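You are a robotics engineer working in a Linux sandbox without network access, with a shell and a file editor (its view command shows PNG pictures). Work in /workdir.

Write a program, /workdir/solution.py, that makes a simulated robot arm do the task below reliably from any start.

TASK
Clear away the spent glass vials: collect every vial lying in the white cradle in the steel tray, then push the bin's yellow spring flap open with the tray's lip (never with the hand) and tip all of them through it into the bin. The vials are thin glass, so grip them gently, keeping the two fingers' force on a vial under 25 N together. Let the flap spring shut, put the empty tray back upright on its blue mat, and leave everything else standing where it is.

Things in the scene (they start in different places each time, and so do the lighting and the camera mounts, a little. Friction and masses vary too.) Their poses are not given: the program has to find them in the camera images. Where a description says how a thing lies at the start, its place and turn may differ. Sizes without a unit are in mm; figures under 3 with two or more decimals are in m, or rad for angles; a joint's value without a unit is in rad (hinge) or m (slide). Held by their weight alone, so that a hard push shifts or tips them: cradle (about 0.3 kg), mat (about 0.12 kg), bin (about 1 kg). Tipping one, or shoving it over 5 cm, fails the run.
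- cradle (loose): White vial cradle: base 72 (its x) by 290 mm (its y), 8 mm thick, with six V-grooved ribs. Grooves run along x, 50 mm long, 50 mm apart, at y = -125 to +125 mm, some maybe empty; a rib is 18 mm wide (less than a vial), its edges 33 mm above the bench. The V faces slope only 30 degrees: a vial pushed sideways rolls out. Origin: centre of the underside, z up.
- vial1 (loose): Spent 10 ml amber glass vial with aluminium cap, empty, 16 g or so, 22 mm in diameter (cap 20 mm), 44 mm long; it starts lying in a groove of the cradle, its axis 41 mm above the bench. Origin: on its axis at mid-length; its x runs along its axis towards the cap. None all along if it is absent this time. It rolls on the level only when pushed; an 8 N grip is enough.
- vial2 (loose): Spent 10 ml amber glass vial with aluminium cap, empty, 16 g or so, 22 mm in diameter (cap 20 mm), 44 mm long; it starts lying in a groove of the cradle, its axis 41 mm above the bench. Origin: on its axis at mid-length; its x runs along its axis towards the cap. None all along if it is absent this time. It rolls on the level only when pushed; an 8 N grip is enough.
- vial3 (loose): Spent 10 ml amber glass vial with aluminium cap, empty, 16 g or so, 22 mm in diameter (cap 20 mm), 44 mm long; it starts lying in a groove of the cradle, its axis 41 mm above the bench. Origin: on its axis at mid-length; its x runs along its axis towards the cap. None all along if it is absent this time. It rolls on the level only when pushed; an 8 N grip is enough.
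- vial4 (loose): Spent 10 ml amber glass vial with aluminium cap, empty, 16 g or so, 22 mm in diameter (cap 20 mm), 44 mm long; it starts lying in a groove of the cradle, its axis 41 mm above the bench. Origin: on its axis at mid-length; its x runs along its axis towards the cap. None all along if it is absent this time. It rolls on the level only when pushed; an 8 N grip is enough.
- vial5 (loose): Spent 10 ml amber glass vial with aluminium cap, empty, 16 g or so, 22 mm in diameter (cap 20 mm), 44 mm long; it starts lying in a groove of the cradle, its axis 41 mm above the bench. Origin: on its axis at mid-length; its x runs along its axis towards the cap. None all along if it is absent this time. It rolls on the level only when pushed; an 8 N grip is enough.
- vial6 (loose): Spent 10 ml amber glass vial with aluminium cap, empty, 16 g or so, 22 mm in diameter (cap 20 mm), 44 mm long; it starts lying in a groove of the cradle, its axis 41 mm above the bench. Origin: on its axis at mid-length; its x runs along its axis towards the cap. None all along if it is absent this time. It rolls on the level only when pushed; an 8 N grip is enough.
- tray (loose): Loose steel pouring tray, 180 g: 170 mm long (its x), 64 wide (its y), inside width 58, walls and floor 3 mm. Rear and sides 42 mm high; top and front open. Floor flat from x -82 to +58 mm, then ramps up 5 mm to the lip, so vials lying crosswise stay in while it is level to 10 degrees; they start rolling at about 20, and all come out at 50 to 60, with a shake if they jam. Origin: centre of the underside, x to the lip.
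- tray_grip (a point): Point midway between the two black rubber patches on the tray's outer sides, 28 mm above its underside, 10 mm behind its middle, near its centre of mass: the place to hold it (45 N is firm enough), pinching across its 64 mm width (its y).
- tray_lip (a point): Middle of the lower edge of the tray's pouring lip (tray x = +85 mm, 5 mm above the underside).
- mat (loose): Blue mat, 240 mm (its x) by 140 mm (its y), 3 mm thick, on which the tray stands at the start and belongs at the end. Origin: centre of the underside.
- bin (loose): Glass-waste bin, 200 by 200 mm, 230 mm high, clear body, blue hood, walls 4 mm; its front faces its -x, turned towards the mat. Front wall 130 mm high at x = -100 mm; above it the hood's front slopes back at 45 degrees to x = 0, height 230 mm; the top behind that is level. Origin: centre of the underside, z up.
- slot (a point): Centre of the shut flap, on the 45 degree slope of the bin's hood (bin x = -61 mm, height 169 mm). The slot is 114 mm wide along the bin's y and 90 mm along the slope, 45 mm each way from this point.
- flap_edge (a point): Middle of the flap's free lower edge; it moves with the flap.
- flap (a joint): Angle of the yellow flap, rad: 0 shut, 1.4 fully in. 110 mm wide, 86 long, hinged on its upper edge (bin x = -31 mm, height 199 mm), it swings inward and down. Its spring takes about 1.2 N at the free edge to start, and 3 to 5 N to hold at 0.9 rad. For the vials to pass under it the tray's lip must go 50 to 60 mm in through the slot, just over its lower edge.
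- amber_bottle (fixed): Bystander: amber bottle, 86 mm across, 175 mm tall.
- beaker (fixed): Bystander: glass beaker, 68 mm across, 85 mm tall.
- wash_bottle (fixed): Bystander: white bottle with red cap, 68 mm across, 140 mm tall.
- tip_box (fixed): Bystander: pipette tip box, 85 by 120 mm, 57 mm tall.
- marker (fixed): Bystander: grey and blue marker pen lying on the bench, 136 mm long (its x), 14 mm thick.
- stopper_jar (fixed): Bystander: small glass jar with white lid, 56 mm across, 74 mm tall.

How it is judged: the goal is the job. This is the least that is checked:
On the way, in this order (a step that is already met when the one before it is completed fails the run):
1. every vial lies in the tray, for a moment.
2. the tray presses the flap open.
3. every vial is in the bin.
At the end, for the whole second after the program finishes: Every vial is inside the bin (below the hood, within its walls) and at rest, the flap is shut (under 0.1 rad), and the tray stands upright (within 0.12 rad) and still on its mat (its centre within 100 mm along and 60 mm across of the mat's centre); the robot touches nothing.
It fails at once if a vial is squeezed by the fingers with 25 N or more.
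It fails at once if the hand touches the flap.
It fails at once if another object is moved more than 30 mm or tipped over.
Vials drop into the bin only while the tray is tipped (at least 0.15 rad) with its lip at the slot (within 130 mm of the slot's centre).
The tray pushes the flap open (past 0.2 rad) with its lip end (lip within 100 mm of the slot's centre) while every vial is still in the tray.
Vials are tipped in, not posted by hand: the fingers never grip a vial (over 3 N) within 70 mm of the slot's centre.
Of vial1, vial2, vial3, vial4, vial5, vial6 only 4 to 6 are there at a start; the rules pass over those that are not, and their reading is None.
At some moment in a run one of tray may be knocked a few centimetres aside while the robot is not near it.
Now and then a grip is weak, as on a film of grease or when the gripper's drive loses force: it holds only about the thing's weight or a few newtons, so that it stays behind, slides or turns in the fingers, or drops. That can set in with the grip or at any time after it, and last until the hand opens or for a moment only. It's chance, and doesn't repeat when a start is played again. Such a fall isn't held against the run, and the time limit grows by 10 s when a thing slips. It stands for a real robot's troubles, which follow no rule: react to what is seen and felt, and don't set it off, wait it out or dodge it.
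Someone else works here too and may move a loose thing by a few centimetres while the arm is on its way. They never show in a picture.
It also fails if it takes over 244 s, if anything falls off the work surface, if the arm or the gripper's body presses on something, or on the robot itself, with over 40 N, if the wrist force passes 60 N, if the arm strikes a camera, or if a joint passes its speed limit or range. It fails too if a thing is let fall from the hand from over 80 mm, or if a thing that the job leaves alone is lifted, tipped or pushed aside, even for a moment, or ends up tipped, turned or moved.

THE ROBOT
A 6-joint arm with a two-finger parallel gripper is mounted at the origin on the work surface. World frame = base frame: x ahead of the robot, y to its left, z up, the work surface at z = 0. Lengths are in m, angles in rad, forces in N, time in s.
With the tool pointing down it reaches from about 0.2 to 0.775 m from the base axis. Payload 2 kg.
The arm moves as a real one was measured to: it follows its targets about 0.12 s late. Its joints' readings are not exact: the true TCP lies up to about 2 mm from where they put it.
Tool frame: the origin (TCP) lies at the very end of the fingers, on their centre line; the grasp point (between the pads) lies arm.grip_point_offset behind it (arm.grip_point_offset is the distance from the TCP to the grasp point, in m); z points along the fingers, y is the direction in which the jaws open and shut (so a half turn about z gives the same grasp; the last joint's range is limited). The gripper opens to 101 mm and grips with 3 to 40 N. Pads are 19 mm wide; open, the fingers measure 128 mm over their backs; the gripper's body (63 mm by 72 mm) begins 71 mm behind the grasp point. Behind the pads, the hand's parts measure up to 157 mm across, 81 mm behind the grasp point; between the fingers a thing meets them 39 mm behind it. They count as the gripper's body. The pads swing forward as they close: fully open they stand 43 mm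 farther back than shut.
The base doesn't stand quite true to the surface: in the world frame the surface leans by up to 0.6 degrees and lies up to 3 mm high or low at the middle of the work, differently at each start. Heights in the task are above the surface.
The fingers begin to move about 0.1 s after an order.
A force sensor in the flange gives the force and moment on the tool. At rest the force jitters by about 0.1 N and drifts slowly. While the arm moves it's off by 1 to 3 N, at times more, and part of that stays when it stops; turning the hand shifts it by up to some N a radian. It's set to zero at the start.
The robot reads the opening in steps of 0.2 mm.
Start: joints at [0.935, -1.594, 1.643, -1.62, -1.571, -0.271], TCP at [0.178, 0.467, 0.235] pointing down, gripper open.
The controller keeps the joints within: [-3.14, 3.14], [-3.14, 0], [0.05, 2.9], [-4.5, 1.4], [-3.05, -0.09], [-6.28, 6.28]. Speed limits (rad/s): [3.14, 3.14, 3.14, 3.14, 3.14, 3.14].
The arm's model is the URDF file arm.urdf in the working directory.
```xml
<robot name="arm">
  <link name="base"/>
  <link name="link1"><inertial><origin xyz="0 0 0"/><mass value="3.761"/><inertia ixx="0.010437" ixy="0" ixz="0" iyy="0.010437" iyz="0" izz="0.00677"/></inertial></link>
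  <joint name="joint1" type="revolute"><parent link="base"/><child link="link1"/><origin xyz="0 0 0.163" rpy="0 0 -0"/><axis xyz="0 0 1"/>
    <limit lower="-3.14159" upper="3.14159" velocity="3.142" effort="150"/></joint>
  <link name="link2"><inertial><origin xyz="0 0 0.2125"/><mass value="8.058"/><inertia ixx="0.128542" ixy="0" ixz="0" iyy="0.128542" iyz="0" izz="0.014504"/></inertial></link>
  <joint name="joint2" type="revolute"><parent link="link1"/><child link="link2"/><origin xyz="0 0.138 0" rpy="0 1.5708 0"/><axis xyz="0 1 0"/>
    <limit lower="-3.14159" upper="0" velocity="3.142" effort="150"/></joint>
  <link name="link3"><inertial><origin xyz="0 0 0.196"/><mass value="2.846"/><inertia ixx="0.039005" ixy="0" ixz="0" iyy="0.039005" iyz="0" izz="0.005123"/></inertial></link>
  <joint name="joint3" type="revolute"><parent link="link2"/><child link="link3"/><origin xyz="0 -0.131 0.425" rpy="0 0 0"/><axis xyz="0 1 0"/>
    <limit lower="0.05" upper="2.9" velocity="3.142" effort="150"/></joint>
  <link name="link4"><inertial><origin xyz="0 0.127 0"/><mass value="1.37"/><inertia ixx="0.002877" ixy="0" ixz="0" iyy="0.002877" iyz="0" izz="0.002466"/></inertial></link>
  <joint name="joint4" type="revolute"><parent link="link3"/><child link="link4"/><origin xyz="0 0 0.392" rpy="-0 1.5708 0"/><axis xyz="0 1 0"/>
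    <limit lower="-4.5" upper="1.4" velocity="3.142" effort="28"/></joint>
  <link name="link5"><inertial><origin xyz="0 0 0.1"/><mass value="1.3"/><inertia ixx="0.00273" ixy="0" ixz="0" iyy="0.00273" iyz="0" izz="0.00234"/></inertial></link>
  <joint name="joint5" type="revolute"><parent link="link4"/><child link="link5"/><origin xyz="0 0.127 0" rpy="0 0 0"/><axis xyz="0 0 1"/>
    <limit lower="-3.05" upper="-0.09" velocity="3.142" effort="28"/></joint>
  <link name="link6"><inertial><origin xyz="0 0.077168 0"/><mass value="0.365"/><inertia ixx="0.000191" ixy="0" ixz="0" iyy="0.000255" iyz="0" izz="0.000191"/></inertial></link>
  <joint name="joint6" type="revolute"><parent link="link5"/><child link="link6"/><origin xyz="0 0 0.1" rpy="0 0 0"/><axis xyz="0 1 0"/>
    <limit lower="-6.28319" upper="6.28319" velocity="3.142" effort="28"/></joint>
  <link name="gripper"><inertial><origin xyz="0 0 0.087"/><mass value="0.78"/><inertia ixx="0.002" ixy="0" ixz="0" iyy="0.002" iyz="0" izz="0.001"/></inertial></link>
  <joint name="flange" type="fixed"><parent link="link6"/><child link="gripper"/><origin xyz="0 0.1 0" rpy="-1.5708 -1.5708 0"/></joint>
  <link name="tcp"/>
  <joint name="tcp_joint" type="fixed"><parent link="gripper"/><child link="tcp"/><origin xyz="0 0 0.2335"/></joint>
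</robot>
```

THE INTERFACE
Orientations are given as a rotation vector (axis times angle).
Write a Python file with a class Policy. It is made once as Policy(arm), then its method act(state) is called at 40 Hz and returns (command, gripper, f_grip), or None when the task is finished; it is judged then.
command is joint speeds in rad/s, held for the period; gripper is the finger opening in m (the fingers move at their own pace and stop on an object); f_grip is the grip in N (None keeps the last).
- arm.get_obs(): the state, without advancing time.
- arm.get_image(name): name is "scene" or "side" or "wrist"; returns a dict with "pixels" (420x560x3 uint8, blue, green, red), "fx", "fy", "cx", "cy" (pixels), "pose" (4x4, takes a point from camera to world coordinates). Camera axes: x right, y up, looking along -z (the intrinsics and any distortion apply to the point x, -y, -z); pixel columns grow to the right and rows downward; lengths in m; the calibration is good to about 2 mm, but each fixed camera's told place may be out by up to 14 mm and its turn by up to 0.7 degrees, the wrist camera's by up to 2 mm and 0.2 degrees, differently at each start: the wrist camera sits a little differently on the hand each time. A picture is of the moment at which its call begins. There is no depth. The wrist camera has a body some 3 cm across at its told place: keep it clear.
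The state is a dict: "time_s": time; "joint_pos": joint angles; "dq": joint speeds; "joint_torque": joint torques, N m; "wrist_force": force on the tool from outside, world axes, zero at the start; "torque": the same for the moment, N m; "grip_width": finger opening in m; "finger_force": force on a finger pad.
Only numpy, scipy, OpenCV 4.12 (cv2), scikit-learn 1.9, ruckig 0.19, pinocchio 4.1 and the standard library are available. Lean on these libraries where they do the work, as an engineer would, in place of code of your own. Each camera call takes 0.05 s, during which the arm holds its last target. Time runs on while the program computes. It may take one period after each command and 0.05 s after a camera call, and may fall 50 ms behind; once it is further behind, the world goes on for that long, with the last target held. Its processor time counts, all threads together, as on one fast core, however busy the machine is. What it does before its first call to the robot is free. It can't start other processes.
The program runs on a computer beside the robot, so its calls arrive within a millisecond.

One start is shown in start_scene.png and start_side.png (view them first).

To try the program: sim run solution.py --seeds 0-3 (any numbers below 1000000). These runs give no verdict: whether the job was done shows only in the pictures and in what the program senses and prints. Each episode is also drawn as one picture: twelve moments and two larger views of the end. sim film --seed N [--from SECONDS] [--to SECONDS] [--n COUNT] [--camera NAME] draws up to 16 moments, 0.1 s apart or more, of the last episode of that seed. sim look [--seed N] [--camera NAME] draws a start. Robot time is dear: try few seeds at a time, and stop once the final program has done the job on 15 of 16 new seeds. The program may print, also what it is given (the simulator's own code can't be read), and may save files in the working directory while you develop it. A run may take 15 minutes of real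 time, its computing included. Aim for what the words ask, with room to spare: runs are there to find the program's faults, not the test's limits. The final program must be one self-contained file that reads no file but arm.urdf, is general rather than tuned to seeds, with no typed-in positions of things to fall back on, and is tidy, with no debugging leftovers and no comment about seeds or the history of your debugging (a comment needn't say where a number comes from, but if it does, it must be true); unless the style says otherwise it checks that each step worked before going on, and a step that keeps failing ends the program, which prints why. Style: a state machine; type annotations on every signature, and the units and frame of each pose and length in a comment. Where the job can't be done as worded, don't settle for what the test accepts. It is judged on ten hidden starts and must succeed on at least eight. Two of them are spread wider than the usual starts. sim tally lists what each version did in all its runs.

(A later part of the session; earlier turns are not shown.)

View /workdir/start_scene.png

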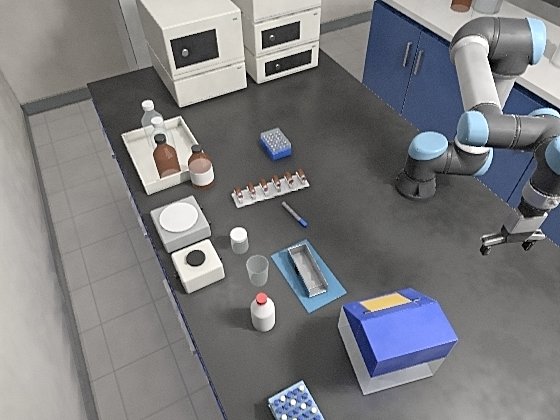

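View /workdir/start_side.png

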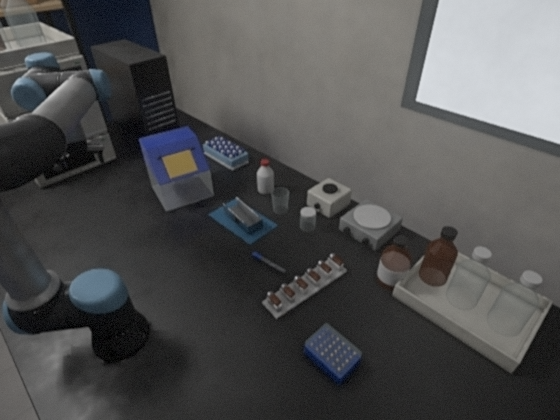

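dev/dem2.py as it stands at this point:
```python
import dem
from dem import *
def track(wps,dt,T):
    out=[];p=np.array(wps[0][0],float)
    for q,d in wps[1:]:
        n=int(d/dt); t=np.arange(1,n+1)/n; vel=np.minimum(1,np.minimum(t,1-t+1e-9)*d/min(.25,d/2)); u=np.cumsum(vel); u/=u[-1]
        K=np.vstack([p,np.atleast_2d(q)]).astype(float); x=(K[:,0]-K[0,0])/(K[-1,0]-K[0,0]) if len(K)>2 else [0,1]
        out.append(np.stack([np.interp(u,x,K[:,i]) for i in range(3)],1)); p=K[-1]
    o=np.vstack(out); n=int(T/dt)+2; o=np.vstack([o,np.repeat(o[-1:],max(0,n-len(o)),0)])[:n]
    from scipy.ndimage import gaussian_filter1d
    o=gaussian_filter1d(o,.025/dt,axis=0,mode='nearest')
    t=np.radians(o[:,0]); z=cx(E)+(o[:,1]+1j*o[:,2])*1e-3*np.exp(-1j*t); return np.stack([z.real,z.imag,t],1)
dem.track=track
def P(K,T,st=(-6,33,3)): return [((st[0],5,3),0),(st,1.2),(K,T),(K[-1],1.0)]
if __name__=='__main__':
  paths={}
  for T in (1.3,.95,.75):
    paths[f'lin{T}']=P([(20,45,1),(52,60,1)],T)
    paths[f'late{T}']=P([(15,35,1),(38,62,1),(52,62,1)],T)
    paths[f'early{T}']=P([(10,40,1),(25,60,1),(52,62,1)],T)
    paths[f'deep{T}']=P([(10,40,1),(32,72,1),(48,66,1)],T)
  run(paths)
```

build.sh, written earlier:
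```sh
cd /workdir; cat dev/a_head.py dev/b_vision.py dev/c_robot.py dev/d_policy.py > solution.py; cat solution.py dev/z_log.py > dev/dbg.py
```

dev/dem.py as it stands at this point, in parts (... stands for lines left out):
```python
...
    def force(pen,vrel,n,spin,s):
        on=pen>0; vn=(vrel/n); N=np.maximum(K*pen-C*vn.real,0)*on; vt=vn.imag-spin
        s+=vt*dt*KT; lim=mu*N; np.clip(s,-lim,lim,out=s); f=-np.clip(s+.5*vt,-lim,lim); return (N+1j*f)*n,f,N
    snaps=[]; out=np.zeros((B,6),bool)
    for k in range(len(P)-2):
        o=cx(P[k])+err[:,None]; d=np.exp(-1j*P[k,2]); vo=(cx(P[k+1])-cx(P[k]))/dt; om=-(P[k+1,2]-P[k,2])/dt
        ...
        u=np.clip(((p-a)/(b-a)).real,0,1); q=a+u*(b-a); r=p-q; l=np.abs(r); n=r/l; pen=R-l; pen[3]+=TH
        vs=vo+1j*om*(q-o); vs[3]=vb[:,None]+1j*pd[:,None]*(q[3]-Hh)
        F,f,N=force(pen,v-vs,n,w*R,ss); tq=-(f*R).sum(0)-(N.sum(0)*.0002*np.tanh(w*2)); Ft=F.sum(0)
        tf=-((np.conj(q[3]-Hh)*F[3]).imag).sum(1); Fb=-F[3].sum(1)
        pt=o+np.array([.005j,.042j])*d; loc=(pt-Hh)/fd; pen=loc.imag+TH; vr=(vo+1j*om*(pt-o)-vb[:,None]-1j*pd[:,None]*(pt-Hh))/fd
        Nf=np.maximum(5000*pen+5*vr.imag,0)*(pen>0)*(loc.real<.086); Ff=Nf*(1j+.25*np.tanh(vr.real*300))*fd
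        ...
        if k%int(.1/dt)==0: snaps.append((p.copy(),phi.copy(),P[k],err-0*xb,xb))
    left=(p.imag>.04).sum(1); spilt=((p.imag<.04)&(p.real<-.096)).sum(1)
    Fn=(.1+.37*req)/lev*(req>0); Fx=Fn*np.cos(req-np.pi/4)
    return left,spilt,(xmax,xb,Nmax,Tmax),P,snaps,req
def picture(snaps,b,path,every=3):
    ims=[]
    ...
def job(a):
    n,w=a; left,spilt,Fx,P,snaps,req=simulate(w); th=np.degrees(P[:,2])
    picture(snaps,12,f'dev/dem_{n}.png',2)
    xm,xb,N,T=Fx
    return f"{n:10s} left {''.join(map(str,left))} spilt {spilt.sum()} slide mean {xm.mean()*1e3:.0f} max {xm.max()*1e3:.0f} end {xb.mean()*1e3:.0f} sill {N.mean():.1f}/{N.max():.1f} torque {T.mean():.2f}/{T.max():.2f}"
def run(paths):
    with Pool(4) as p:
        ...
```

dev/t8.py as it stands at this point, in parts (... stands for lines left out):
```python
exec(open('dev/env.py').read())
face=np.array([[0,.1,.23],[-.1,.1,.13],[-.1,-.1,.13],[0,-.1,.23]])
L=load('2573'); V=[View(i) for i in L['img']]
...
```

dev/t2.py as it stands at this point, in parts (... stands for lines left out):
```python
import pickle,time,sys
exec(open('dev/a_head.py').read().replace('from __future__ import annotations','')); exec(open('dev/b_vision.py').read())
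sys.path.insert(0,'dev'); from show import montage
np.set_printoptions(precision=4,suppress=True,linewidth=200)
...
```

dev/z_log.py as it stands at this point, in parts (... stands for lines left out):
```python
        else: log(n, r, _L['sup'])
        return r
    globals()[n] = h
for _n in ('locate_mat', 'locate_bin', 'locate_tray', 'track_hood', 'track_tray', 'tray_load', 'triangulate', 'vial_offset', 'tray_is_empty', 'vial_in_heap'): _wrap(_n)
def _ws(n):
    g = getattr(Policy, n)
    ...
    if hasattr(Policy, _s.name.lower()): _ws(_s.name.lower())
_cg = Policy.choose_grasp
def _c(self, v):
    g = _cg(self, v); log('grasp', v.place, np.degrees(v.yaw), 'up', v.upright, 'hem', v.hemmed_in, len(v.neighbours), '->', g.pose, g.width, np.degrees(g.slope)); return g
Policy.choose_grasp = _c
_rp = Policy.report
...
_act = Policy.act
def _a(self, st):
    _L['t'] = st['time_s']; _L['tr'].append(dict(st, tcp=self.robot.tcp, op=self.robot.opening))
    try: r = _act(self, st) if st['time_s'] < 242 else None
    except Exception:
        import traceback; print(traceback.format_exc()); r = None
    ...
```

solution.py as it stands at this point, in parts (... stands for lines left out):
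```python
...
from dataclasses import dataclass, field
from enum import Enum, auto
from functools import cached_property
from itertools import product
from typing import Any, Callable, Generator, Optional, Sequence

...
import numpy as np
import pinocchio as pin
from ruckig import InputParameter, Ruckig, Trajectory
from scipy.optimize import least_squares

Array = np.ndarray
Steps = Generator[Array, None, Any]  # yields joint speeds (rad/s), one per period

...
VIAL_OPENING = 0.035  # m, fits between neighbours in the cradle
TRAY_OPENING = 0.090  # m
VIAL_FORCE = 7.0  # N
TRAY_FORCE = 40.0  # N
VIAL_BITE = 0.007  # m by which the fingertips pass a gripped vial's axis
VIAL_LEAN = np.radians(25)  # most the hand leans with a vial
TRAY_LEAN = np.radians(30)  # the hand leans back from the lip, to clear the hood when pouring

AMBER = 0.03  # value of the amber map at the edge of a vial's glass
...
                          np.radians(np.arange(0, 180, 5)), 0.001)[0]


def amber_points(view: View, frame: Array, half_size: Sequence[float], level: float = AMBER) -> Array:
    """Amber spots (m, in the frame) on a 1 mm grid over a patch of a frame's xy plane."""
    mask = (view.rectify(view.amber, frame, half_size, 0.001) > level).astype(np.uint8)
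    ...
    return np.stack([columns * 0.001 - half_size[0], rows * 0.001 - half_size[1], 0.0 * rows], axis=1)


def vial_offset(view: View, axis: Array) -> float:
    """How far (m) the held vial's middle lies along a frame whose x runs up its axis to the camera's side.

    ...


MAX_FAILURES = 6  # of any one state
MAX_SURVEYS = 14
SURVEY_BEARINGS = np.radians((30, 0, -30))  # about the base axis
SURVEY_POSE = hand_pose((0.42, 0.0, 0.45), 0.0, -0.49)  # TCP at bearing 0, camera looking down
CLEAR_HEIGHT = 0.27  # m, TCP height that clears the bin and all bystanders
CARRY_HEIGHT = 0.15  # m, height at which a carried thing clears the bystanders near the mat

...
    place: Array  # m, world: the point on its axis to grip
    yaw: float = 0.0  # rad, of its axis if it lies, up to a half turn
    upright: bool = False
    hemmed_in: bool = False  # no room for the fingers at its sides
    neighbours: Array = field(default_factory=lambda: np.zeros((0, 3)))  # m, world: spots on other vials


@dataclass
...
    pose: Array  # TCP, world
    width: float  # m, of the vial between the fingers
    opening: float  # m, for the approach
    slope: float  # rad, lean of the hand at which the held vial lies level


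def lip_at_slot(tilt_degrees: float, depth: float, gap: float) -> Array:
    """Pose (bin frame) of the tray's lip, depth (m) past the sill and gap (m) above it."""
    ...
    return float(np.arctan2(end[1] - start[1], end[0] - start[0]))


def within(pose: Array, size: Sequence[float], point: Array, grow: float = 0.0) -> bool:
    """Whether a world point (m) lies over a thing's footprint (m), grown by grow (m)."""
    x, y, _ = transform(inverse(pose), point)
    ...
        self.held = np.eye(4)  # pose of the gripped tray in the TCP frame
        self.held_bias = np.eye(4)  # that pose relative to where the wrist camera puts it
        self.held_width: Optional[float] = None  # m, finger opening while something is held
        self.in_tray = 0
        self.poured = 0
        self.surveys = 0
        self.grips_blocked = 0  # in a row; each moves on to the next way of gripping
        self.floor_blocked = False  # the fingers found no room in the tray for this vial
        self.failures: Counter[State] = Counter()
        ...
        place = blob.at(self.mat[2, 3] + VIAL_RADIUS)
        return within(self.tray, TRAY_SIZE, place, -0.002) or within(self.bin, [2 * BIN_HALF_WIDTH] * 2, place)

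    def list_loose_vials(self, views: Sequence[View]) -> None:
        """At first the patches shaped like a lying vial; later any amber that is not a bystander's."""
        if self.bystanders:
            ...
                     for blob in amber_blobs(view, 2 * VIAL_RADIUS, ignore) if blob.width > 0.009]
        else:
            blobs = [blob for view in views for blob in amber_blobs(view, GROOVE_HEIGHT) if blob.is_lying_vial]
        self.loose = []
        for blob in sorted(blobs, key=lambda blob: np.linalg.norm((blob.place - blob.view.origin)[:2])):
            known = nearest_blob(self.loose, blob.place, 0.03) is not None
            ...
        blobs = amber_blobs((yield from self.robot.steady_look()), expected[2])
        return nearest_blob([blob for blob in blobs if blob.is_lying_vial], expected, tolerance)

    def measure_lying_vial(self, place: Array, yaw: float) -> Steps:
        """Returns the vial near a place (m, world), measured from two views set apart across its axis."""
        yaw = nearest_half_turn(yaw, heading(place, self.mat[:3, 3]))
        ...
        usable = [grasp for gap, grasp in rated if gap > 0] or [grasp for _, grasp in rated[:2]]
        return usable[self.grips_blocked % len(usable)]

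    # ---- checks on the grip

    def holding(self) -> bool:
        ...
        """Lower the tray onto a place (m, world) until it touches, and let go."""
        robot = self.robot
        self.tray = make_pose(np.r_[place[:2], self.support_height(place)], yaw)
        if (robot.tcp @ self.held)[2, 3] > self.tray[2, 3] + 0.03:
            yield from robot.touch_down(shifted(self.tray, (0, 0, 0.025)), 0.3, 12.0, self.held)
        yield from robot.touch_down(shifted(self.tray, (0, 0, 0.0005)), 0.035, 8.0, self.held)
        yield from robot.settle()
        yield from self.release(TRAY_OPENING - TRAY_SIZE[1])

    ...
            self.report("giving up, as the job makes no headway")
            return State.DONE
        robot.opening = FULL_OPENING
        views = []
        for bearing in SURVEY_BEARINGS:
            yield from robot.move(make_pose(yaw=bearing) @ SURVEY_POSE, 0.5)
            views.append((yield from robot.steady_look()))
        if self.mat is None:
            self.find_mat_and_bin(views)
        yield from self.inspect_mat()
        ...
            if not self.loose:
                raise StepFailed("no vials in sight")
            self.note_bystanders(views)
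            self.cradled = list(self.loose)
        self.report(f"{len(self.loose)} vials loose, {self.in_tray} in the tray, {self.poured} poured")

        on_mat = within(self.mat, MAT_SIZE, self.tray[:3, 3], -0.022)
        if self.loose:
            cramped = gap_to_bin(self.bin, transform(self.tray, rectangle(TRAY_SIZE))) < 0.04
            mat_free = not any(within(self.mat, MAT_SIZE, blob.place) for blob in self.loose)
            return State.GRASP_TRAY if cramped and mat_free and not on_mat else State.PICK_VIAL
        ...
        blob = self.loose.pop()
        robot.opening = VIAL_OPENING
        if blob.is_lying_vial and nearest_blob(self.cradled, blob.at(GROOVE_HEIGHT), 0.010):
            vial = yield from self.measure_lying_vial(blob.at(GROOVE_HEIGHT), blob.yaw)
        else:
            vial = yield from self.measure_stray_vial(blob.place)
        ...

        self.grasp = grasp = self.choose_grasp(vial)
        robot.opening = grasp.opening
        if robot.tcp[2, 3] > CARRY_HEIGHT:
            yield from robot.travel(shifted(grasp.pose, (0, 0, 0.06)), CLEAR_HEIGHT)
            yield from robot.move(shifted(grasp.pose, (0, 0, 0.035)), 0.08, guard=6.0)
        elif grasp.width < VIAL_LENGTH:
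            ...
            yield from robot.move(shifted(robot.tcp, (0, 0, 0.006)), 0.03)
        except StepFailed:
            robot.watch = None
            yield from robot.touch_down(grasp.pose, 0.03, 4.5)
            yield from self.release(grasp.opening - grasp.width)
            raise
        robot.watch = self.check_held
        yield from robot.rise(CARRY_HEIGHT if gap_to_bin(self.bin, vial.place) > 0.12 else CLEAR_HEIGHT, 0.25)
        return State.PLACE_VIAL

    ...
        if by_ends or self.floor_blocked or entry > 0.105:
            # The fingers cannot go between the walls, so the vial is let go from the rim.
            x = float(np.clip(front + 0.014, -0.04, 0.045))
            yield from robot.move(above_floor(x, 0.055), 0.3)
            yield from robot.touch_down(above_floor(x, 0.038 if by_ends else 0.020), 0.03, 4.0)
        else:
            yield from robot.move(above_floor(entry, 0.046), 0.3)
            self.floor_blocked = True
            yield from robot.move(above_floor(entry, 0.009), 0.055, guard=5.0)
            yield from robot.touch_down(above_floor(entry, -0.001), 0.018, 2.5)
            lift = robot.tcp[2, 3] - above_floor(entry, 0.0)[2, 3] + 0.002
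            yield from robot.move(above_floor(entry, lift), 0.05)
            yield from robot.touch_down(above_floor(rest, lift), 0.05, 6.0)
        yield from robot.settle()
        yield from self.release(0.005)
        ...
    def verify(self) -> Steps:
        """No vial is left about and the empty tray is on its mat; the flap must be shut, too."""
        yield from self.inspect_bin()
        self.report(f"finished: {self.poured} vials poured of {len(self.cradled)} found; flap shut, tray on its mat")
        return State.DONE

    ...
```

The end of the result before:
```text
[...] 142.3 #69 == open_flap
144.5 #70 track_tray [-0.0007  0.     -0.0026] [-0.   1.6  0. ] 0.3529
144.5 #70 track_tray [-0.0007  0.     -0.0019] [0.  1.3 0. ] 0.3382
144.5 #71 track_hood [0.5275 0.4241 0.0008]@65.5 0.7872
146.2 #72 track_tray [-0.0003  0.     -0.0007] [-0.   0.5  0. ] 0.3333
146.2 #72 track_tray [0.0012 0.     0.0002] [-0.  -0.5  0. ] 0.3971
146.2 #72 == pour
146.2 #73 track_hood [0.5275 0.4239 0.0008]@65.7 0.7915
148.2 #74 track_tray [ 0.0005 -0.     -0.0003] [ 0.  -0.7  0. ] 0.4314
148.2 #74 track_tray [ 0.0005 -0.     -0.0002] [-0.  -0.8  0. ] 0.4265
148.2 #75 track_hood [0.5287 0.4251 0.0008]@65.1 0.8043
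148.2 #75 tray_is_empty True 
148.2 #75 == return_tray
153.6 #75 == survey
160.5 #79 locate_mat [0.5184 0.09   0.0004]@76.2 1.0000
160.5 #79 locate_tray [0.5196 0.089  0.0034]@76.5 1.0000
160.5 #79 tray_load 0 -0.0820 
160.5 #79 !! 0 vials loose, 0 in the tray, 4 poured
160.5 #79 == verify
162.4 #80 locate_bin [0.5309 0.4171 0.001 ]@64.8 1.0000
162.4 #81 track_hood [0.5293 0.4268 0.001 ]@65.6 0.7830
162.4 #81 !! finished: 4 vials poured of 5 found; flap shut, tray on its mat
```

```bash
cd /workdir/dev && python3 - <<'E'
s=open('dem.py').read()
s=s.replace("snaps=[]; out=","zl=np.zeros((B,6)); snaps=[]; out=")
s=s.replace("        tf=-((np.conj(q[3]-Hh)","        zl=np.where((N[:3].sum(0)>0)&(p.imag>.04),p.imag,zl)\n        tf=-((np.conj(q[3]-Hh)")
s=s.replace("return left,spilt,(xmax,xb,Nmax,Tmax)","return left,spilt,(xmax,xb,Nmax,Tmax,zl.max(1)-.015)")
s=s.replace("xm,xb,N,T=Fx","xm,xb,N,T,fall=Fx").replace("{T.mean():.2f}/{T.max():.2f}\"","{T.mean():.2f}/{T.max():.2f} fall {np.median(fall)*1e3:.0f}/{fall.max()*1e3:.0f}\"")
open('dem.py','w').write(s)
E
cat > dem4.py <<'E'
from dem2 import *
def P(K,T,st): return [((st[0],min(5,st[1]),3),0),(st,.6),(K,T),(K[-1],.8)]
if __name__=='__main__':
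  paths={}
  paths['now']=P([(20,30,2),(41,60,2),(52,60,3)],.8,(-6,35,3))
  for T in (.8,.65):
    paths[f'a{T}']=P([(20,30,2),(41,70,2),(52,70,3)],T,(-6,35,3))
    paths[f'b{T}']=P([(20,30,2),(45,80,2),(52,80,3)],T,(-6,35,3))
    paths[f'c{T}']=P([(10,25,2),(40,80,2),(52,80,3)],T,(-6,25,3))
    paths[f'd{T}']=P([(15,20,2),(45,85,2),(50,85,3)],T,(-6,20,3))
    paths[f'e{T}']=P([(10,30,2),(35,85,2),(48,85,3)],T,(-6,30,3))
    paths[f'f{T}']=P([(10,30,2),(38,95,2),(48,95,3)],T,(-6,30,3))
    paths[f'g{T}']=P([(20,20,2),(48,95,2),(52,95,3)],T,(-6,20,3))
  run(paths)
E
cd .. && time python3 dev/dem4.py
```

```text
now        left 000000000000000000000000 spilt 0 slide mean 6 max 10 end 6 sill 8.0/16.4 torque 0.25/0.45 fall 108/123
a0.8       left 000000000000000000000000 spilt 0 slide mean 7 max 11 end 6 sill 10.7/20.2 torque 0.51/0.61 fall 102/144
b0.8       left 000000000000000000000000 spilt 0 slide mean 7 max 11 end 7 sill 12.0/21.3 torque 0.39/0.48 fall 100/135
c0.8       left 000000000000000000000000 spilt 0 slide mean 10 max 15 end 8 sill 19.8/34.8 torque 0.43/0.59 fall 96/137
d0.8       left 000000000000000000000000 spilt 0 slide mean 8 max 12 end 7 sill 13.1/22.8 torque 0.37/0.46 fall 97/100
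e0.8       left 000000000000000000000000 spilt 0 slide mean 14 max 21 end 10 sill 28.1/49.2 torque 0.48/0.82 fall 93/139
f0.8       left 000000000000000000000000 spilt 0 slide mean 14 max 22 end 11 sill 29.7/51.7 torque 0.45/0.82 fall 89/128
g0.8       left 000000000000000000000000 spilt 0 slide mean 7 max 11 end 6 sill 11.3/19.7 torque 0.33/0.52 fall 95/115
a0.65      left 000000000000000000000000 spilt 0 slide mean 7 max 11 end 6 sill 9.7/17.8 torque 0.53/0.61 fall 98/101
b0.65      left 000000000000000000000000 spilt 0 slide mean 7 max 11 end 6 sill 10.9/18.9 torque 0.36/0.44 fall 90/94
c0.65      left 000000000000000000000000 spilt 0 slide mean 9 max 14 end 7 sill 17.3/29.2 torque 0.40/0.48 fall 91/94
d0.65      left 000000000000000000000000 spilt 0 slide mean 7 max 11 end 7 sill 11.8/20.0 torque 0.34/0.42 fall 88/90
e0.65      left 000000000000000000000000 spilt 0 slide mean 12 max 18 end 10 sill 24.4/40.5 torque 0.44/0.54 fall 89/95
f0.65      left 000000000000000000000000 spilt 0 slide mean 13 max 19 end 10 sill 25.8/42.5 torque 0.38/0.47 fall 84/88
g0.65      left 000000000000000000000000 spilt 0 slide mean 6 max 10 end 6 sill 10.2/17.5 torque 0.31/0.41 fall 77/185

real	0m48.400s
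user	2m50.877s
sys	0m0.655s
```

```bash
cd /workdir && python3 - <<'E'
import pickle,glob,numpy as np
for f in sorted(glob.glob('data/r_????[a-z].pkl')):
    L=pickle.load(open(f,'rb')); tr=L['tr']
    t=np.array([s['time_s'] for s in tr]); w=np.array([s['grip_width'] for s in tr]); op=np.array([s['op'] for s in tr]); F=np.array([s['finger_force'] for s in tr]); z=np.array([s['tcp'][2,3] for s in tr])
    closed=(np.abs(op-.012)<.002)|(np.abs(op-.054)<.002)
    e=np.flatnonzero(np.diff(np.r_[0,closed,0])).reshape(-1,2); out=[]
    for a,b in e:
        nom=44 if op[a]>.05 else 8.4
        i=np.arange(a+28,b)
        if len(i)==0: continue
        low=i[F[i]<.6*nom]
        if len(low): out.append(f"{'tray' if nom>20 else 'vial'} t={t[a]:.1f} held {t[b-1]-t[a]:.1f} low {t[low[0]]-t[a]:.2f}..{t[low[-1]]-t[a]:.2f} F={np.median(F[low]):.2f} z={z[low[0]]:.3f} w={w[low[-1]]:.4f}")
    print(f[7:12],len(e),'grips',out)
E
```

```text
2367a 7 grips []
2381a 8 grips ['vial t=78.8 held 7.1 low 1.35..1.38 F=2.66 z=0.119 w=0.0218']
2391a 5 grips []
2399a 6 grips []
2399b 7 grips []
2418a 8 grips []
2427a 6 grips []
2427b 10 grips []
2435a 6 grips ['tray t=71.3 held 1.3 low 0.75..0.75 F=18.39 z=0.014 w=0.0638']
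2454a 7 grips []
2469a 8 grips []
2509a 7 grips ['vial t=45.4 held 5.7 low 1.25..1.32 F=1.31 z=0.125 w=0.0218', 'vial t=56.4 held 0.7 low 0.70..0.73 F=0.00 z=0.069 w=0.0120']
2539a 6 grips []
2539b 8 grips ['vial t=66.5 held 0.8 low 0.70..0.75 F=0.00 z=0.078 w=0.0120']
2547a 6 grips []
2556a 6 grips ['vial t=43.7 held 5.4 low 1.43..1.50 F=1.92 z=0.125 w=0.0218']
2561a 6 grips []
2620a 7 grips ['vial t=56.2 held 5.8 low 1.12..1.20 F=2.12 z=0.125 w=0.0218', 'vial t=67.4 held 6.1 low 5.00..5.58 F=1.21 z=0.015 w=0.0218']
```

```bash
cd /workdir && python3 - <<'E'
exec(open('dev/env.py').read())
L=load('2399b'); tr=L['tr']
t=np.array([s['time_s'] for s in tr]); F=np.array([s['wrist_force'] for s in tr]); z=np.array([s['tcp'][2,3] for s in tr])
i=np.argmax(np.linalg.norm(F,axis=1)); 
for k in range(i-14,i+8): print(round(t[k],3),round(z[k]*1000,1),F[k].round(1))
i=np.flatnonzero((z<.012)&(t>20))[0]
for k in range(i+10,i+50,2): print(round(t[k],3),round(z[k]*1000,1),F[k].round(1))
for im in L['img']:
    if im['name']!='wrist': print(im['name'],np.array(im['pose'])[:3,3])
E
```

```text
29.333 14.4 [-2.  -1.2  0.1]
29.358 14.0 [-1.9 -1.3  0.2]
29.383 13.5 [-2.  -1.6  0.1]
29.408 13.1 [-2.1 -1.4  0.1]
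29.433 12.6 [-2.1 -1.2  0.3]
29.458 12.2 [-1.9 -1.4  0.3]
29.483 11.7 [-1.8 -1.6  0.5]
29.508 11.3 [-2.1 -1.1  0.5]
29.533 10.8 [-1.7 -1.2  0.3]
29.558 10.4 [-1.9 -1.   0.9]
29.583 9.9 [-2.1 -1.2  0.2]
29.608 9.5 [-2.1 -1.3  1.9]
29.633 9.1 [-4.7 -1.2 14.4]
29.658 11.1 [-4.7 -1.4 17.1]
29.683 11.1 [-5.  -1.3 17.1]
29.708 11.1 [-4.  -1.3 12.2]
29.733 11.2 [-2.2 -1.6  6.4]
29.758 11.4 [-2.  -1.3  3.1]
29.783 11.7 [-2.  -1.2  1.8]
29.808 12.0 [-2.  -1.3  0.7]
29.833 12.4 [-2.3 -1.5 -0.2]
29.858 12.7 [-2.3 -1.6 -0.5]
29.733 11.2 [-2.2 -1.6  6.4]
29.783 11.7 [-2.  -1.2  1.8]
29.833 12.4 [-2.3 -1.5 -0.2]
29.883 12.9 [-2.3 -1.5 -0.4]
29.933 13.1 [-2.6 -1.7 -0.8]
29.983 13.1 [-2.  -1.8 -0.3]
30.033 13.1 [-2.2 -1.5 -0.1]
30.083 13.1 [-2.5 -1.4 -0.1]
30.133 13.1 [-1.9 -1.6 -0.1]
30.183 13.1 [-2.  -1.1 -0.2]
30.233 13.1 [-2.2 -1.4 -0.1]
30.283 13.1 [-2.1 -1.2 -0.2]
30.333 13.1 [-2.1 -1.7 -0. ]
30.383 13.1 [-2.  -1.2 -0.3]
30.433 13.1 [-2.2 -1.2 -0.1]
30.483 13.1 [-2.1 -1.5 -0. ]
30.533 13.1 [-2.2 -1.2 -0.1]
30.583 13.1 [-1.8 -1.2  0.3]
30.633 13.1 [-2.5 -1.3 -0.1]
30.683 13.1 [-2.2 -1.3  0.4]
side [-0.0929 -0.7052  0.9249]
scene [0.9881 0.7793 1.1711]
scene [0.9881 0.7793 1.1711]
scene [0.9881 0.7793 1.1711]
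scene [0.9881 0.7793 1.1711]
side [-0.0929 -0.7052  0.9249]
```

```bash
cd /workdir && cat > dev/injB.py <<'E'
# experiment: guarded contact of the fingertips with the bench at rising speeds
def _sv(self):
    r=self.robot; r.opening=0.035
    p=hand_pose((0.30,0.10,0.03),0.0)
    yield from r.travel(p,0.27)
    def probe(v,back):
        yield from r.move(at_height(p,0.012),0.05); yield from r.settle()
        base=r.force.copy(); hist=[]; fs=[]
        js=r.plan(lambda s: at_height(p,0.012-0.03*s),0.03/v)
        for j in js:
            yield from r.step_to(j); hist.append(j)
            f=np.linalg.norm(r.state['wrist_force']-base); fs.append(f)
            if f>4.5: break
        q=np.array(r.state['joint_pos'],float)
        goal=q+back*(q-r.target)
        for g in r.step_to(goal):
            yield g; fs.append(np.linalg.norm(r.state['wrist_force']-base))
        for _ in range(12):
            yield np.zeros(6); fs.append(np.linalg.norm(r.state['wrist_force']-base))
        print(v,back,np.round(fs[-16:],0)); return max(fs)
    for back in (0,2,5):
        for v in (0.015,0.025,0.035,0.05):
            if (yield from probe(v,back))>36: break
    return State.DONE
Policy.survey=_sv
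E
cat dev/dbg.py dev/injB.py > dev/dbgB.py; sim run dev/dbgB.py --seeds 2
```

```text
seed 2: ran (11.55 s)
  peaks (forces smoothed over 0.04 s; joint_speed as a share of its limit): {'wrist_N': 42.9, 'joint_speed': 0.42}
  printed:
    0.015 0 [ 0.  0. 25. 50. 55. 39. 27. 21. 17. 14. 13. 12. 12. 11. 11. 11.]
    0.015 2 [ 1.  0. 25. 50. 34.  1.  1.  1.  1.  1.  0.  1.  1.  0.  0.  1.]
    0.015 5 [ 1.  1. 25. 51.  6.  1.  2.  1.  2.  1.  1.  1.  0.  0.  0.  0.]
    saved 2399c
seed 2 drawn, picture: /workdir/pics/film_32_2.png
1 run
```

```bash
cd /workdir && python3 - <<'E'
exec(open('dev/env.py').read())
import glob
ims=[]
def cl(v,c,h=.11):
    fr=make_pose(c)
    g=np.max([cv2.morphologyEx(np.log(v.rectify(ch,fr,(h,h),.001)+20),cv2.MORPH_GRADIENT,np.ones((4,4))) for ch in (v.blue,v.red)],0)
    rgb=np.dstack([v.rectify(ch,fr,(h,h),.001) for ch in (v.blue,v.green,v.red)]).clip(0,255).astype(np.uint8)
    o=rgb.copy(); o[g>.12]=(0,255,255); o[g>.18]=(0,0,255)
    return np.hstack([rgb,o])[::-1]
L=load('2427b')
for i,c in ((25,(.4798,-.1656,.011)),(37,(.4853,-.1074,.011)),(3,(.38,-.4,.011)),(2,(.66,.05,.011))): ims.append(cl(View(L['img'][i]),c))
for k in ('2367a','2381a','2391a','2399a','2435a','2454a','2509a','2556a'):
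    L=load(k); v=View(L['img'][6]); ims.append(cl(v,v.on_plane(np.array([280,90.]),.011)))
cv2.imwrite('m.png',np.vstack([np.hstack(ims[i:i+3]) for i in range(0,12,3)]))
E
```

View /workdir/m.png

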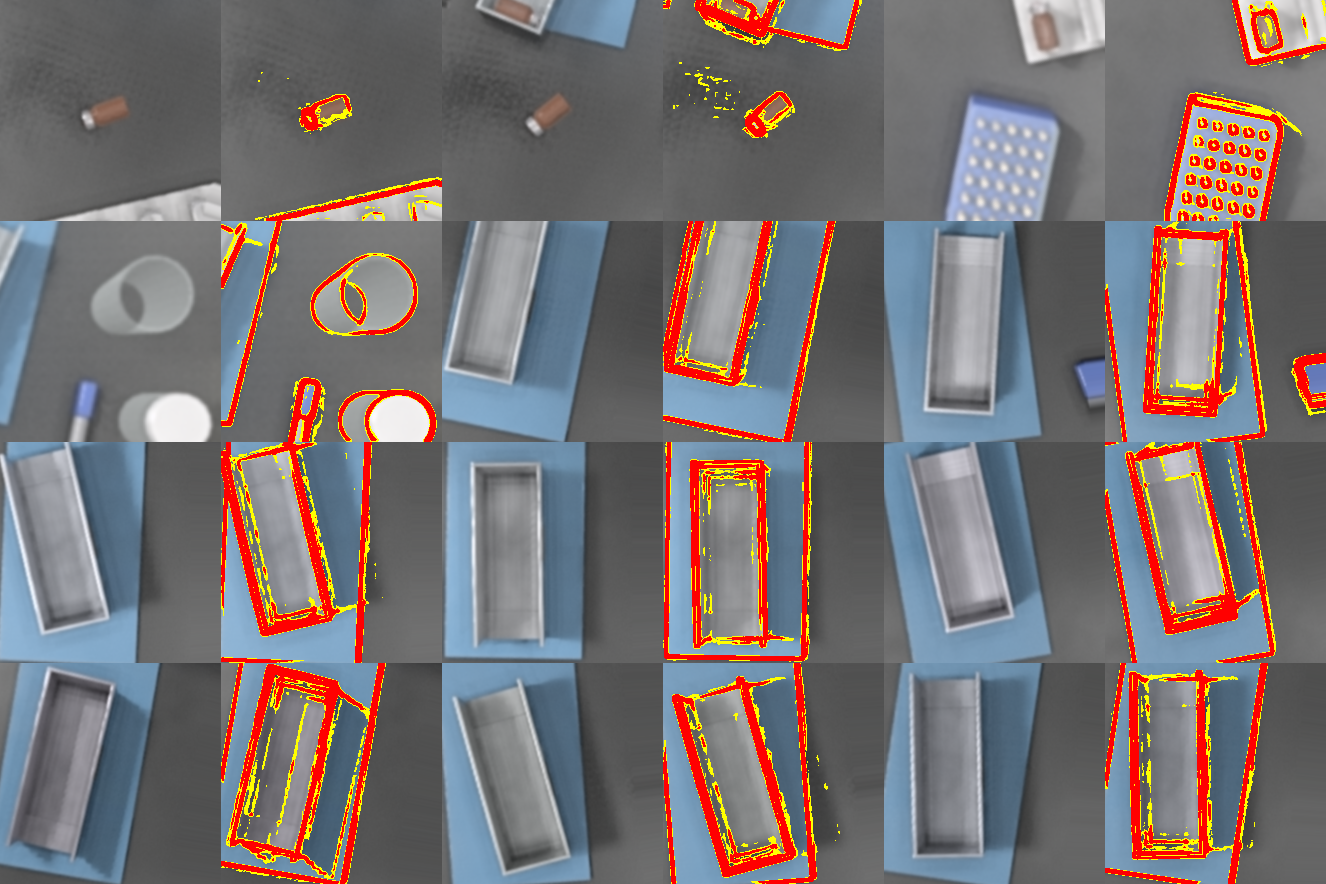

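```bash
cd /workdir && python3 - <<'E'
def sub(f,a,b):
    s=open(f).read(); assert s.count(a)==1,(f,a,s.count(a)); open(f,'w').write(s.replace(a,b))
def between(f,a,b,new):
    s=open(f).read(); i=s.index(a); j=s.index(b,i); open(f,'w').write(s[:i]+new+s[j:])
A,B,C,D=['dev/'+n for n in ('a_head.py','b_vision.py','c_robot.py','d_policy.py')]
sub(A,"from itertools import product","from itertools import product, zip_longest")
sub(A,"TRAY_FORCE = 40.0  # N\n","TRAY_FORCE = 40.0  # N\nSETTING_FORCE = 15.0  # N, lets the tray give way in the fingers as it is set down\nCREEP = 0.010  # m/s; the arm is so stiff that the force guard is too late for a faster rigid contact\n")
between(B,"def amber_points(","def vial_offset(",'''def grid_points(mask: Array) -> Array:
    """Points (m, in its frame) of the set cells of a mask that was rectified at 1 mm."""
    rows, columns = np.nonzero(mask)
    return 0.001 * np.stack([columns - mask.shape[1] // 2, rows - mask.shape[0] // 2, 0 * rows], axis=1)


def amber_points(view: View, frame: Array, half_size: Sequence[float], level: float = AMBER) -> Array:
    """Amber spots (m, in the frame) on a 1 mm grid over a patch of a frame's xy plane."""
    mask = (view.rectify(view.amber, frame, half_size, 0.001) > level).astype(np.uint8)
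    return grid_points(cv2.morphologyEx(mask, cv2.MORPH_OPEN, np.ones((3, 3))))


def edge_points(view: View, frame: Array, half_size: Sequence[float]) -> Array:
    """Like amber_points, but the spots where the outline of anything shows against the plain bench."""
    steps = [cv2.morphologyEx(np.log(view.rectify(channel, frame, half_size, 0.001) + 20),
                              cv2.MORPH_GRADIENT, np.ones((4, 4))) for channel in (view.blue, view.red)]
    return grid_points(np.maximum(*steps) > 0.18)


''')
sub(D,"SURVEY_BEARINGS = np.radians((30, 0, -30))  # about the base axis\n","SURVEY_BEARINGS = np.radians((30, 0, -30))  # about the base axis\nSEARCH_BEARINGS = np.radians((-65, 65))  # added when a vial is missing\n")
sub(D,"    neighbours: Array = field(default_factory=lambda: np.zeros((0, 3)))  # m, world: spots on other vials\n",
      "    stray: bool = False  # not in a groove of the cradle\n    clutter: Array = field(default_factory=lambda: np.zeros((0, 3)))  # m, world: outlines of things near a stray\n")
sub(D,"    slope: float  # rad, lean of the hand at which the held vial lies level\n","    slope: float  # rad, lean of the hand at which the held vial lies level\n    cramped: bool  # the hand passes close to something\n")
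between(D,"    def list_loose_vials(","        self.loose = []",'''    def survey_views(self, bearings: Array) -> Steps:
        """Returns the views of the bench from high up at bearings (rad)."""
        views = []
        for bearing in bearings:
            if abs(wrap(bearing - heading(np.zeros(3), self.robot.tcp[:3, 3]))) > np.pi / 2:
                yield from self.robot.move(SURVEY_POSE, 0.5)
            yield from self.robot.move(make_pose(yaw=bearing) @ SURVEY_POSE, 0.5)
            views.append((yield from self.robot.steady_look()))
        return views

    def list_loose_vials(self, views: Sequence[View]) -> None:
        """Where the bystanders' amber is known, any other amber; elsewhere patches shaped like a lying vial."""
        blobs = []
        for view, ignore in zip_longest(views, self.bystanders):
            blobs += [blob for blob in amber_blobs(view, GROOVE_HEIGHT, ignore)
                      if blob.is_lying_vial or (ignore is not None and blob.width > 0.009)]
''')
between(D,"    def measure_lying_vial(","    # ---- checks on the grip",'''    def measure_cradled_vial(self, place: Array, yaw: float) -> Steps:
        """Returns the vial near a place (m, world), measured from two close views set apart across its axis."""
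        yaw = nearest_half_turn(yaw, heading(place, self.mat[:3, 3]))
        far = yield from self.sight_vial(at_height(hand_pose(place + 0.06 * inward(place, yaw), yaw), 0.2), place, 0.045)
        if far is None:
            return None
        over = hand_pose(far.place, nearest_half_turn(far.yaw, yaw))
        near = yield from self.sight_vial(at_height(over, 0.11), far.place, 0.02)
        place = triangulate(far, required(near, "the vial has moved"))
        if abs(place[2] - self.mat[2, 3] - GROOVE_HEIGHT) > 0.012:
            self.cradled = [blob for blob in self.cradled if np.linalg.norm(blob.place - near.place) > 0.03]
            raise StepFailed("the vial does not lie in a groove")
        return Vial(place, near.yaw)

    def measure_stray_vial(self, place: Array) -> Steps:
        """Returns the vial near a place (m, world), measured from high above, with what stands around it."""
        view = yield from self.look_down_on(place, heading(np.zeros(3), place))
        place = np.r_[place[:2], self.support_height(place) + VIAL_RADIUS]
        blobs = [blob for blob in amber_blobs(view, place[2]) if blob.width > 0.009 and not self.is_stowed(blob)]
        blob = nearest_blob(blobs, place, 0.04)
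        if blob is None:
            return None
        if blob.length < 0.030:
            vial = Vial(blob.at(place[2] + 0.025) - (0, 0, 0.010), upright=True)
        elif not blob.is_lying_vial:
            pose = vial_in_heap(blob)
            vial = Vial(pose[:3, 3], yaw_of(pose))
        else:
            aside = shifted(self.robot.tcp, 0.11 * inward(place, blob.yaw))
            far = yield from self.sight_vial(aside, blob.place, 0.025)
            rise = 0.0 if far is None else triangulate(far, blob)[2] - place[2]
            if abs(rise + VIAL_RADIUS - GROOVE_HEIGHT) < 0.008:
                return (yield from self.measure_cradled_vial(blob.at(GROOVE_HEIGHT), blob.yaw))
            vial = Vial(blob.at(place[2] + (rise if rise > 0.004 else 0.0)), blob.yaw)

        frame = make_pose(np.r_[vial.place[:2], place[2]], vial.yaw)
        spots = edge_points(view, frame, (0.09, 0.09))
        own = (2 * VIAL_RADIUS,) * 2 if vial.upright else (2 * VIAL_LENGTH - GLASS_SIZE[0], 2 * VIAL_RADIUS)
        spots = transform(frame, spots[inside(spots[:, 0], spots[:, 1], own, 0.005) == 0])
        x, y, _ = transform(inverse(self.mat), spots).T
        vial.stray, vial.clutter = True, spots[inside(x, y, MAT_SIZE, 0.005) == inside(x, y, MAT_SIZE, -0.005)]
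        return vial

    def choose_grasp(self, vial: Vial) -> Grasp:
        """The most direct grip that keeps the hand off the bin, the tray and whatever else is near."""
        across, ends = (2 * VIAL_RADIUS, VIAL_OPENING), (VIAL_LENGTH, 0.068)  # m: width and opening
        if vial.upright:
            yaw = heading(vial.place, self.mat[:3, 3])
            ways = [(yaw + turn, VIAL_LEAN, across) for turn in np.radians((0, 45, -45, 90, -90, 135, -135, 180))]
        else:
            ways = [(nearest_half_turn(vial.yaw + turn, yaw_of(self.robot.tcp)), lean, size)
                    for lean in (0.0, -VIAL_LEAN, VIAL_LEAN) for turn, size in ((0.0, across), (np.pi / 2, ends))]
        rated = []
        for yaw, lean, (width, opening) in ways if vial.stray else ways[:1]:
            bite = VIAL_BITE - 0.01 * abs(lean)
            pose = hand_pose(vial.place, yaw, lean) @ make_pose((0.0, 0.0, bite + pad_retreat(width)))
            points = transform(pose, hand_points(opening, self.robot.camera))
            tips, fingers, body = (spots_under(points[points[:, 2] < vial.place[2] + height], vial.clutter)
                                   for height in (0.015, 0.06, 0.18))
            overlap = max(0.007 - gap_to_bin(self.bin, points), 0.003 - gap_to_tray(self.tray, points), 0.0)
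            cost = (tips + 0.1 * fingers) // 15 + 2000 * overlap
            rated.append((cost, Grasp(pose, width, opening, lean - np.pi / 2 * vial.upright, body + cost > 0)))
        rated.sort(key=lambda entry: entry[0])
        return rated[self.grips_blocked % min(3, len(rated))][1]

''')
sub(D,"def within(pose",'''def inward(place: Array, yaw: float) -> Array:
    """Level unit vector (world) across an axis heading at yaw (rad) through a place (m), towards the robot."""
    across = make_pose(yaw=yaw)[:3, 1]
    return -across if across @ place > 0 else across


def spots_under(points: Array, spots: Array) -> int:
    """Number of spots within the outline, seen from above, of some points (all m, world)."""
    sides = ConvexHull(points[:, :2]).equations
    return int(np.sum(np.all(spots[:, :2] @ sides[:, :2].T + sides[:, 2] < 0.002, axis=1)))


def within(pose''')
sub(A,"from scipy.optimize import least_squares\n","from scipy.optimize import least_squares\nfrom scipy.spatial import ConvexHull\n")
sub(D,'''        views = []
        for bearing in SURVEY_BEARINGS:
            yield from robot.move(make_pose(yaw=bearing) @ SURVEY_POSE, 0.5)
            views.append((yield from robot.steady_look()))
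''','''        views = yield from self.survey_views(SURVEY_BEARINGS)
''')
sub(D,'''            self.cradled = list(self.loose)
''','''            self.cradled = list(self.loose)
        if not self.loose and self.in_tray + self.poured < self.found and self.searches < MAX_SEARCHES:
            self.searches += 1
            self.list_loose_vials(views + (yield from self.survey_views(SEARCH_BEARINGS)))
        self.found = max(self.found, len(self.loose))
''')
sub(D,"MAX_SURVEYS = 14\n","MAX_SURVEYS = 14\nMAX_SEARCHES = 2\n")
sub(D,"        self.in_tray = 0\n        self.poured = 0\n        self.surveys = 0\n","        self.found = 0  # numbers of vials\n        self.in_tray = 0\n        self.poured = 0\n        self.surveys = 0\n        self.searches = 0\n")
sub(D,"vial = yield from self.measure_lying_vial(blob.at(GROOVE_HEIGHT), blob.yaw)","vial = yield from self.measure_cradled_vial(blob.at(GROOVE_HEIGHT), blob.yaw)")
between(D,"        if robot.tcp[2, 3] > CARRY_HEIGHT:\n            yield from robot.travel(shifted(grasp.pose","            short = ",'''        if vial.stray:
            yield from robot.travel(shifted(grasp.pose, (0, 0, 0.09 if grasp.cramped else 0.025)), CLEAR_HEIGHT)
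            yield from robot.settle()
        else:
            seen = yield from self.sight_vial(shifted(grasp.pose, (0, 0, 0.035)), vial.place, 0.006)
            required(seen, "the vial has moved")
        if (yield from robot.touch_down(grasp.pose, CREEP if vial.stray else 0.035, 4.5)):
''')
sub(D,"robot.rise(CARRY_HEIGHT if gap_to_bin(self.bin, vial.place) > 0.12 else CLEAR_HEIGHT, 0.25)","robot.rise(CLEAR_HEIGHT if vial.stray else CARRY_HEIGHT, 0.25)")
sub(D,"yield from robot.touch_down(grasp.pose, 0.03, 4.5)","yield from robot.touch_down(grasp.pose, CREEP, 4.5)")
sub(D,'''            yield from robot.move(above_floor(x, 0.055), 0.3)
            yield from robot.touch_down(above_floor(x, 0.038 if by_ends else 0.020), 0.03, 4.0)''','''            yield from robot.move(above_floor(x, 0.050), 0.3)
            yield from robot.touch_down(above_floor(x, 0.038 if by_ends else 0.020), CREEP, 4.0)''')
sub(D,"above_floor(entry, -0.001), 0.018, 2.5)","above_floor(entry, -0.001), 1.5 * CREEP, 2.5)")
between(D,"        if (robot.tcp @ self.held)[2, 3] > self.tray[2, 3] + 0.03:","        yield from robot.settle()",'''        if (robot.tcp @ self.held)[2, 3] > self.tray[2, 3] + 0.04:
            yield from robot.touch_down(shifted(self.tray, (0, 0, 0.035)), 0.3, 12.0, self.held)
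        robot.grip_force = SETTING_FORCE
        if not (yield from robot.touch_down(shifted(self.tray, (0, 0, 0.007)), 0.04, 8.0, self.held)):
            yield from robot.touch_down(self.tray, CREEP, 6.0, self.held)
''')
sub(D,'''        self.report(f"finished: {self.poured} vials poured of {len(self.cradled)} found; flap shut, tray on its mat")''',
'''        outcome = "finished" if self.poured >= self.found else "NOT finished, a vial is lost"
        self.report(f"{outcome}: {self.poured} of {self.found} vials poured; flap shut, tray on its mat")''')
sub('dev/z_log.py',"'hem', v.hemmed_in, len(v.neighbours), '->', g.pose, g.width, np.degrees(g.slope))","'stray', v.stray, len(v.clutter), '->', g.pose, g.width, np.degrees(g.slope), g.cramped)")
sub('dev/z_log.py',"if st['time_s'] < 242 else None","if st['time_s'] < 242 and np.linalg.norm(st['wrist_force']) < 55 else None")
sub('dev/z_log.py',"'vial_in_heap')","'vial_in_heap')")
sub(D,"    hemmed_in: bool = False  # no room for the fingers at its sides\n","")
E
sh dev/build.sh; python3 -c "import solution"; grep -n "hemmed\|measure_lying\|neighbours" solution.py
```

```text
55:VIAL_OPENING = 0.035  # m, fits between neighbours in the cradle
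```

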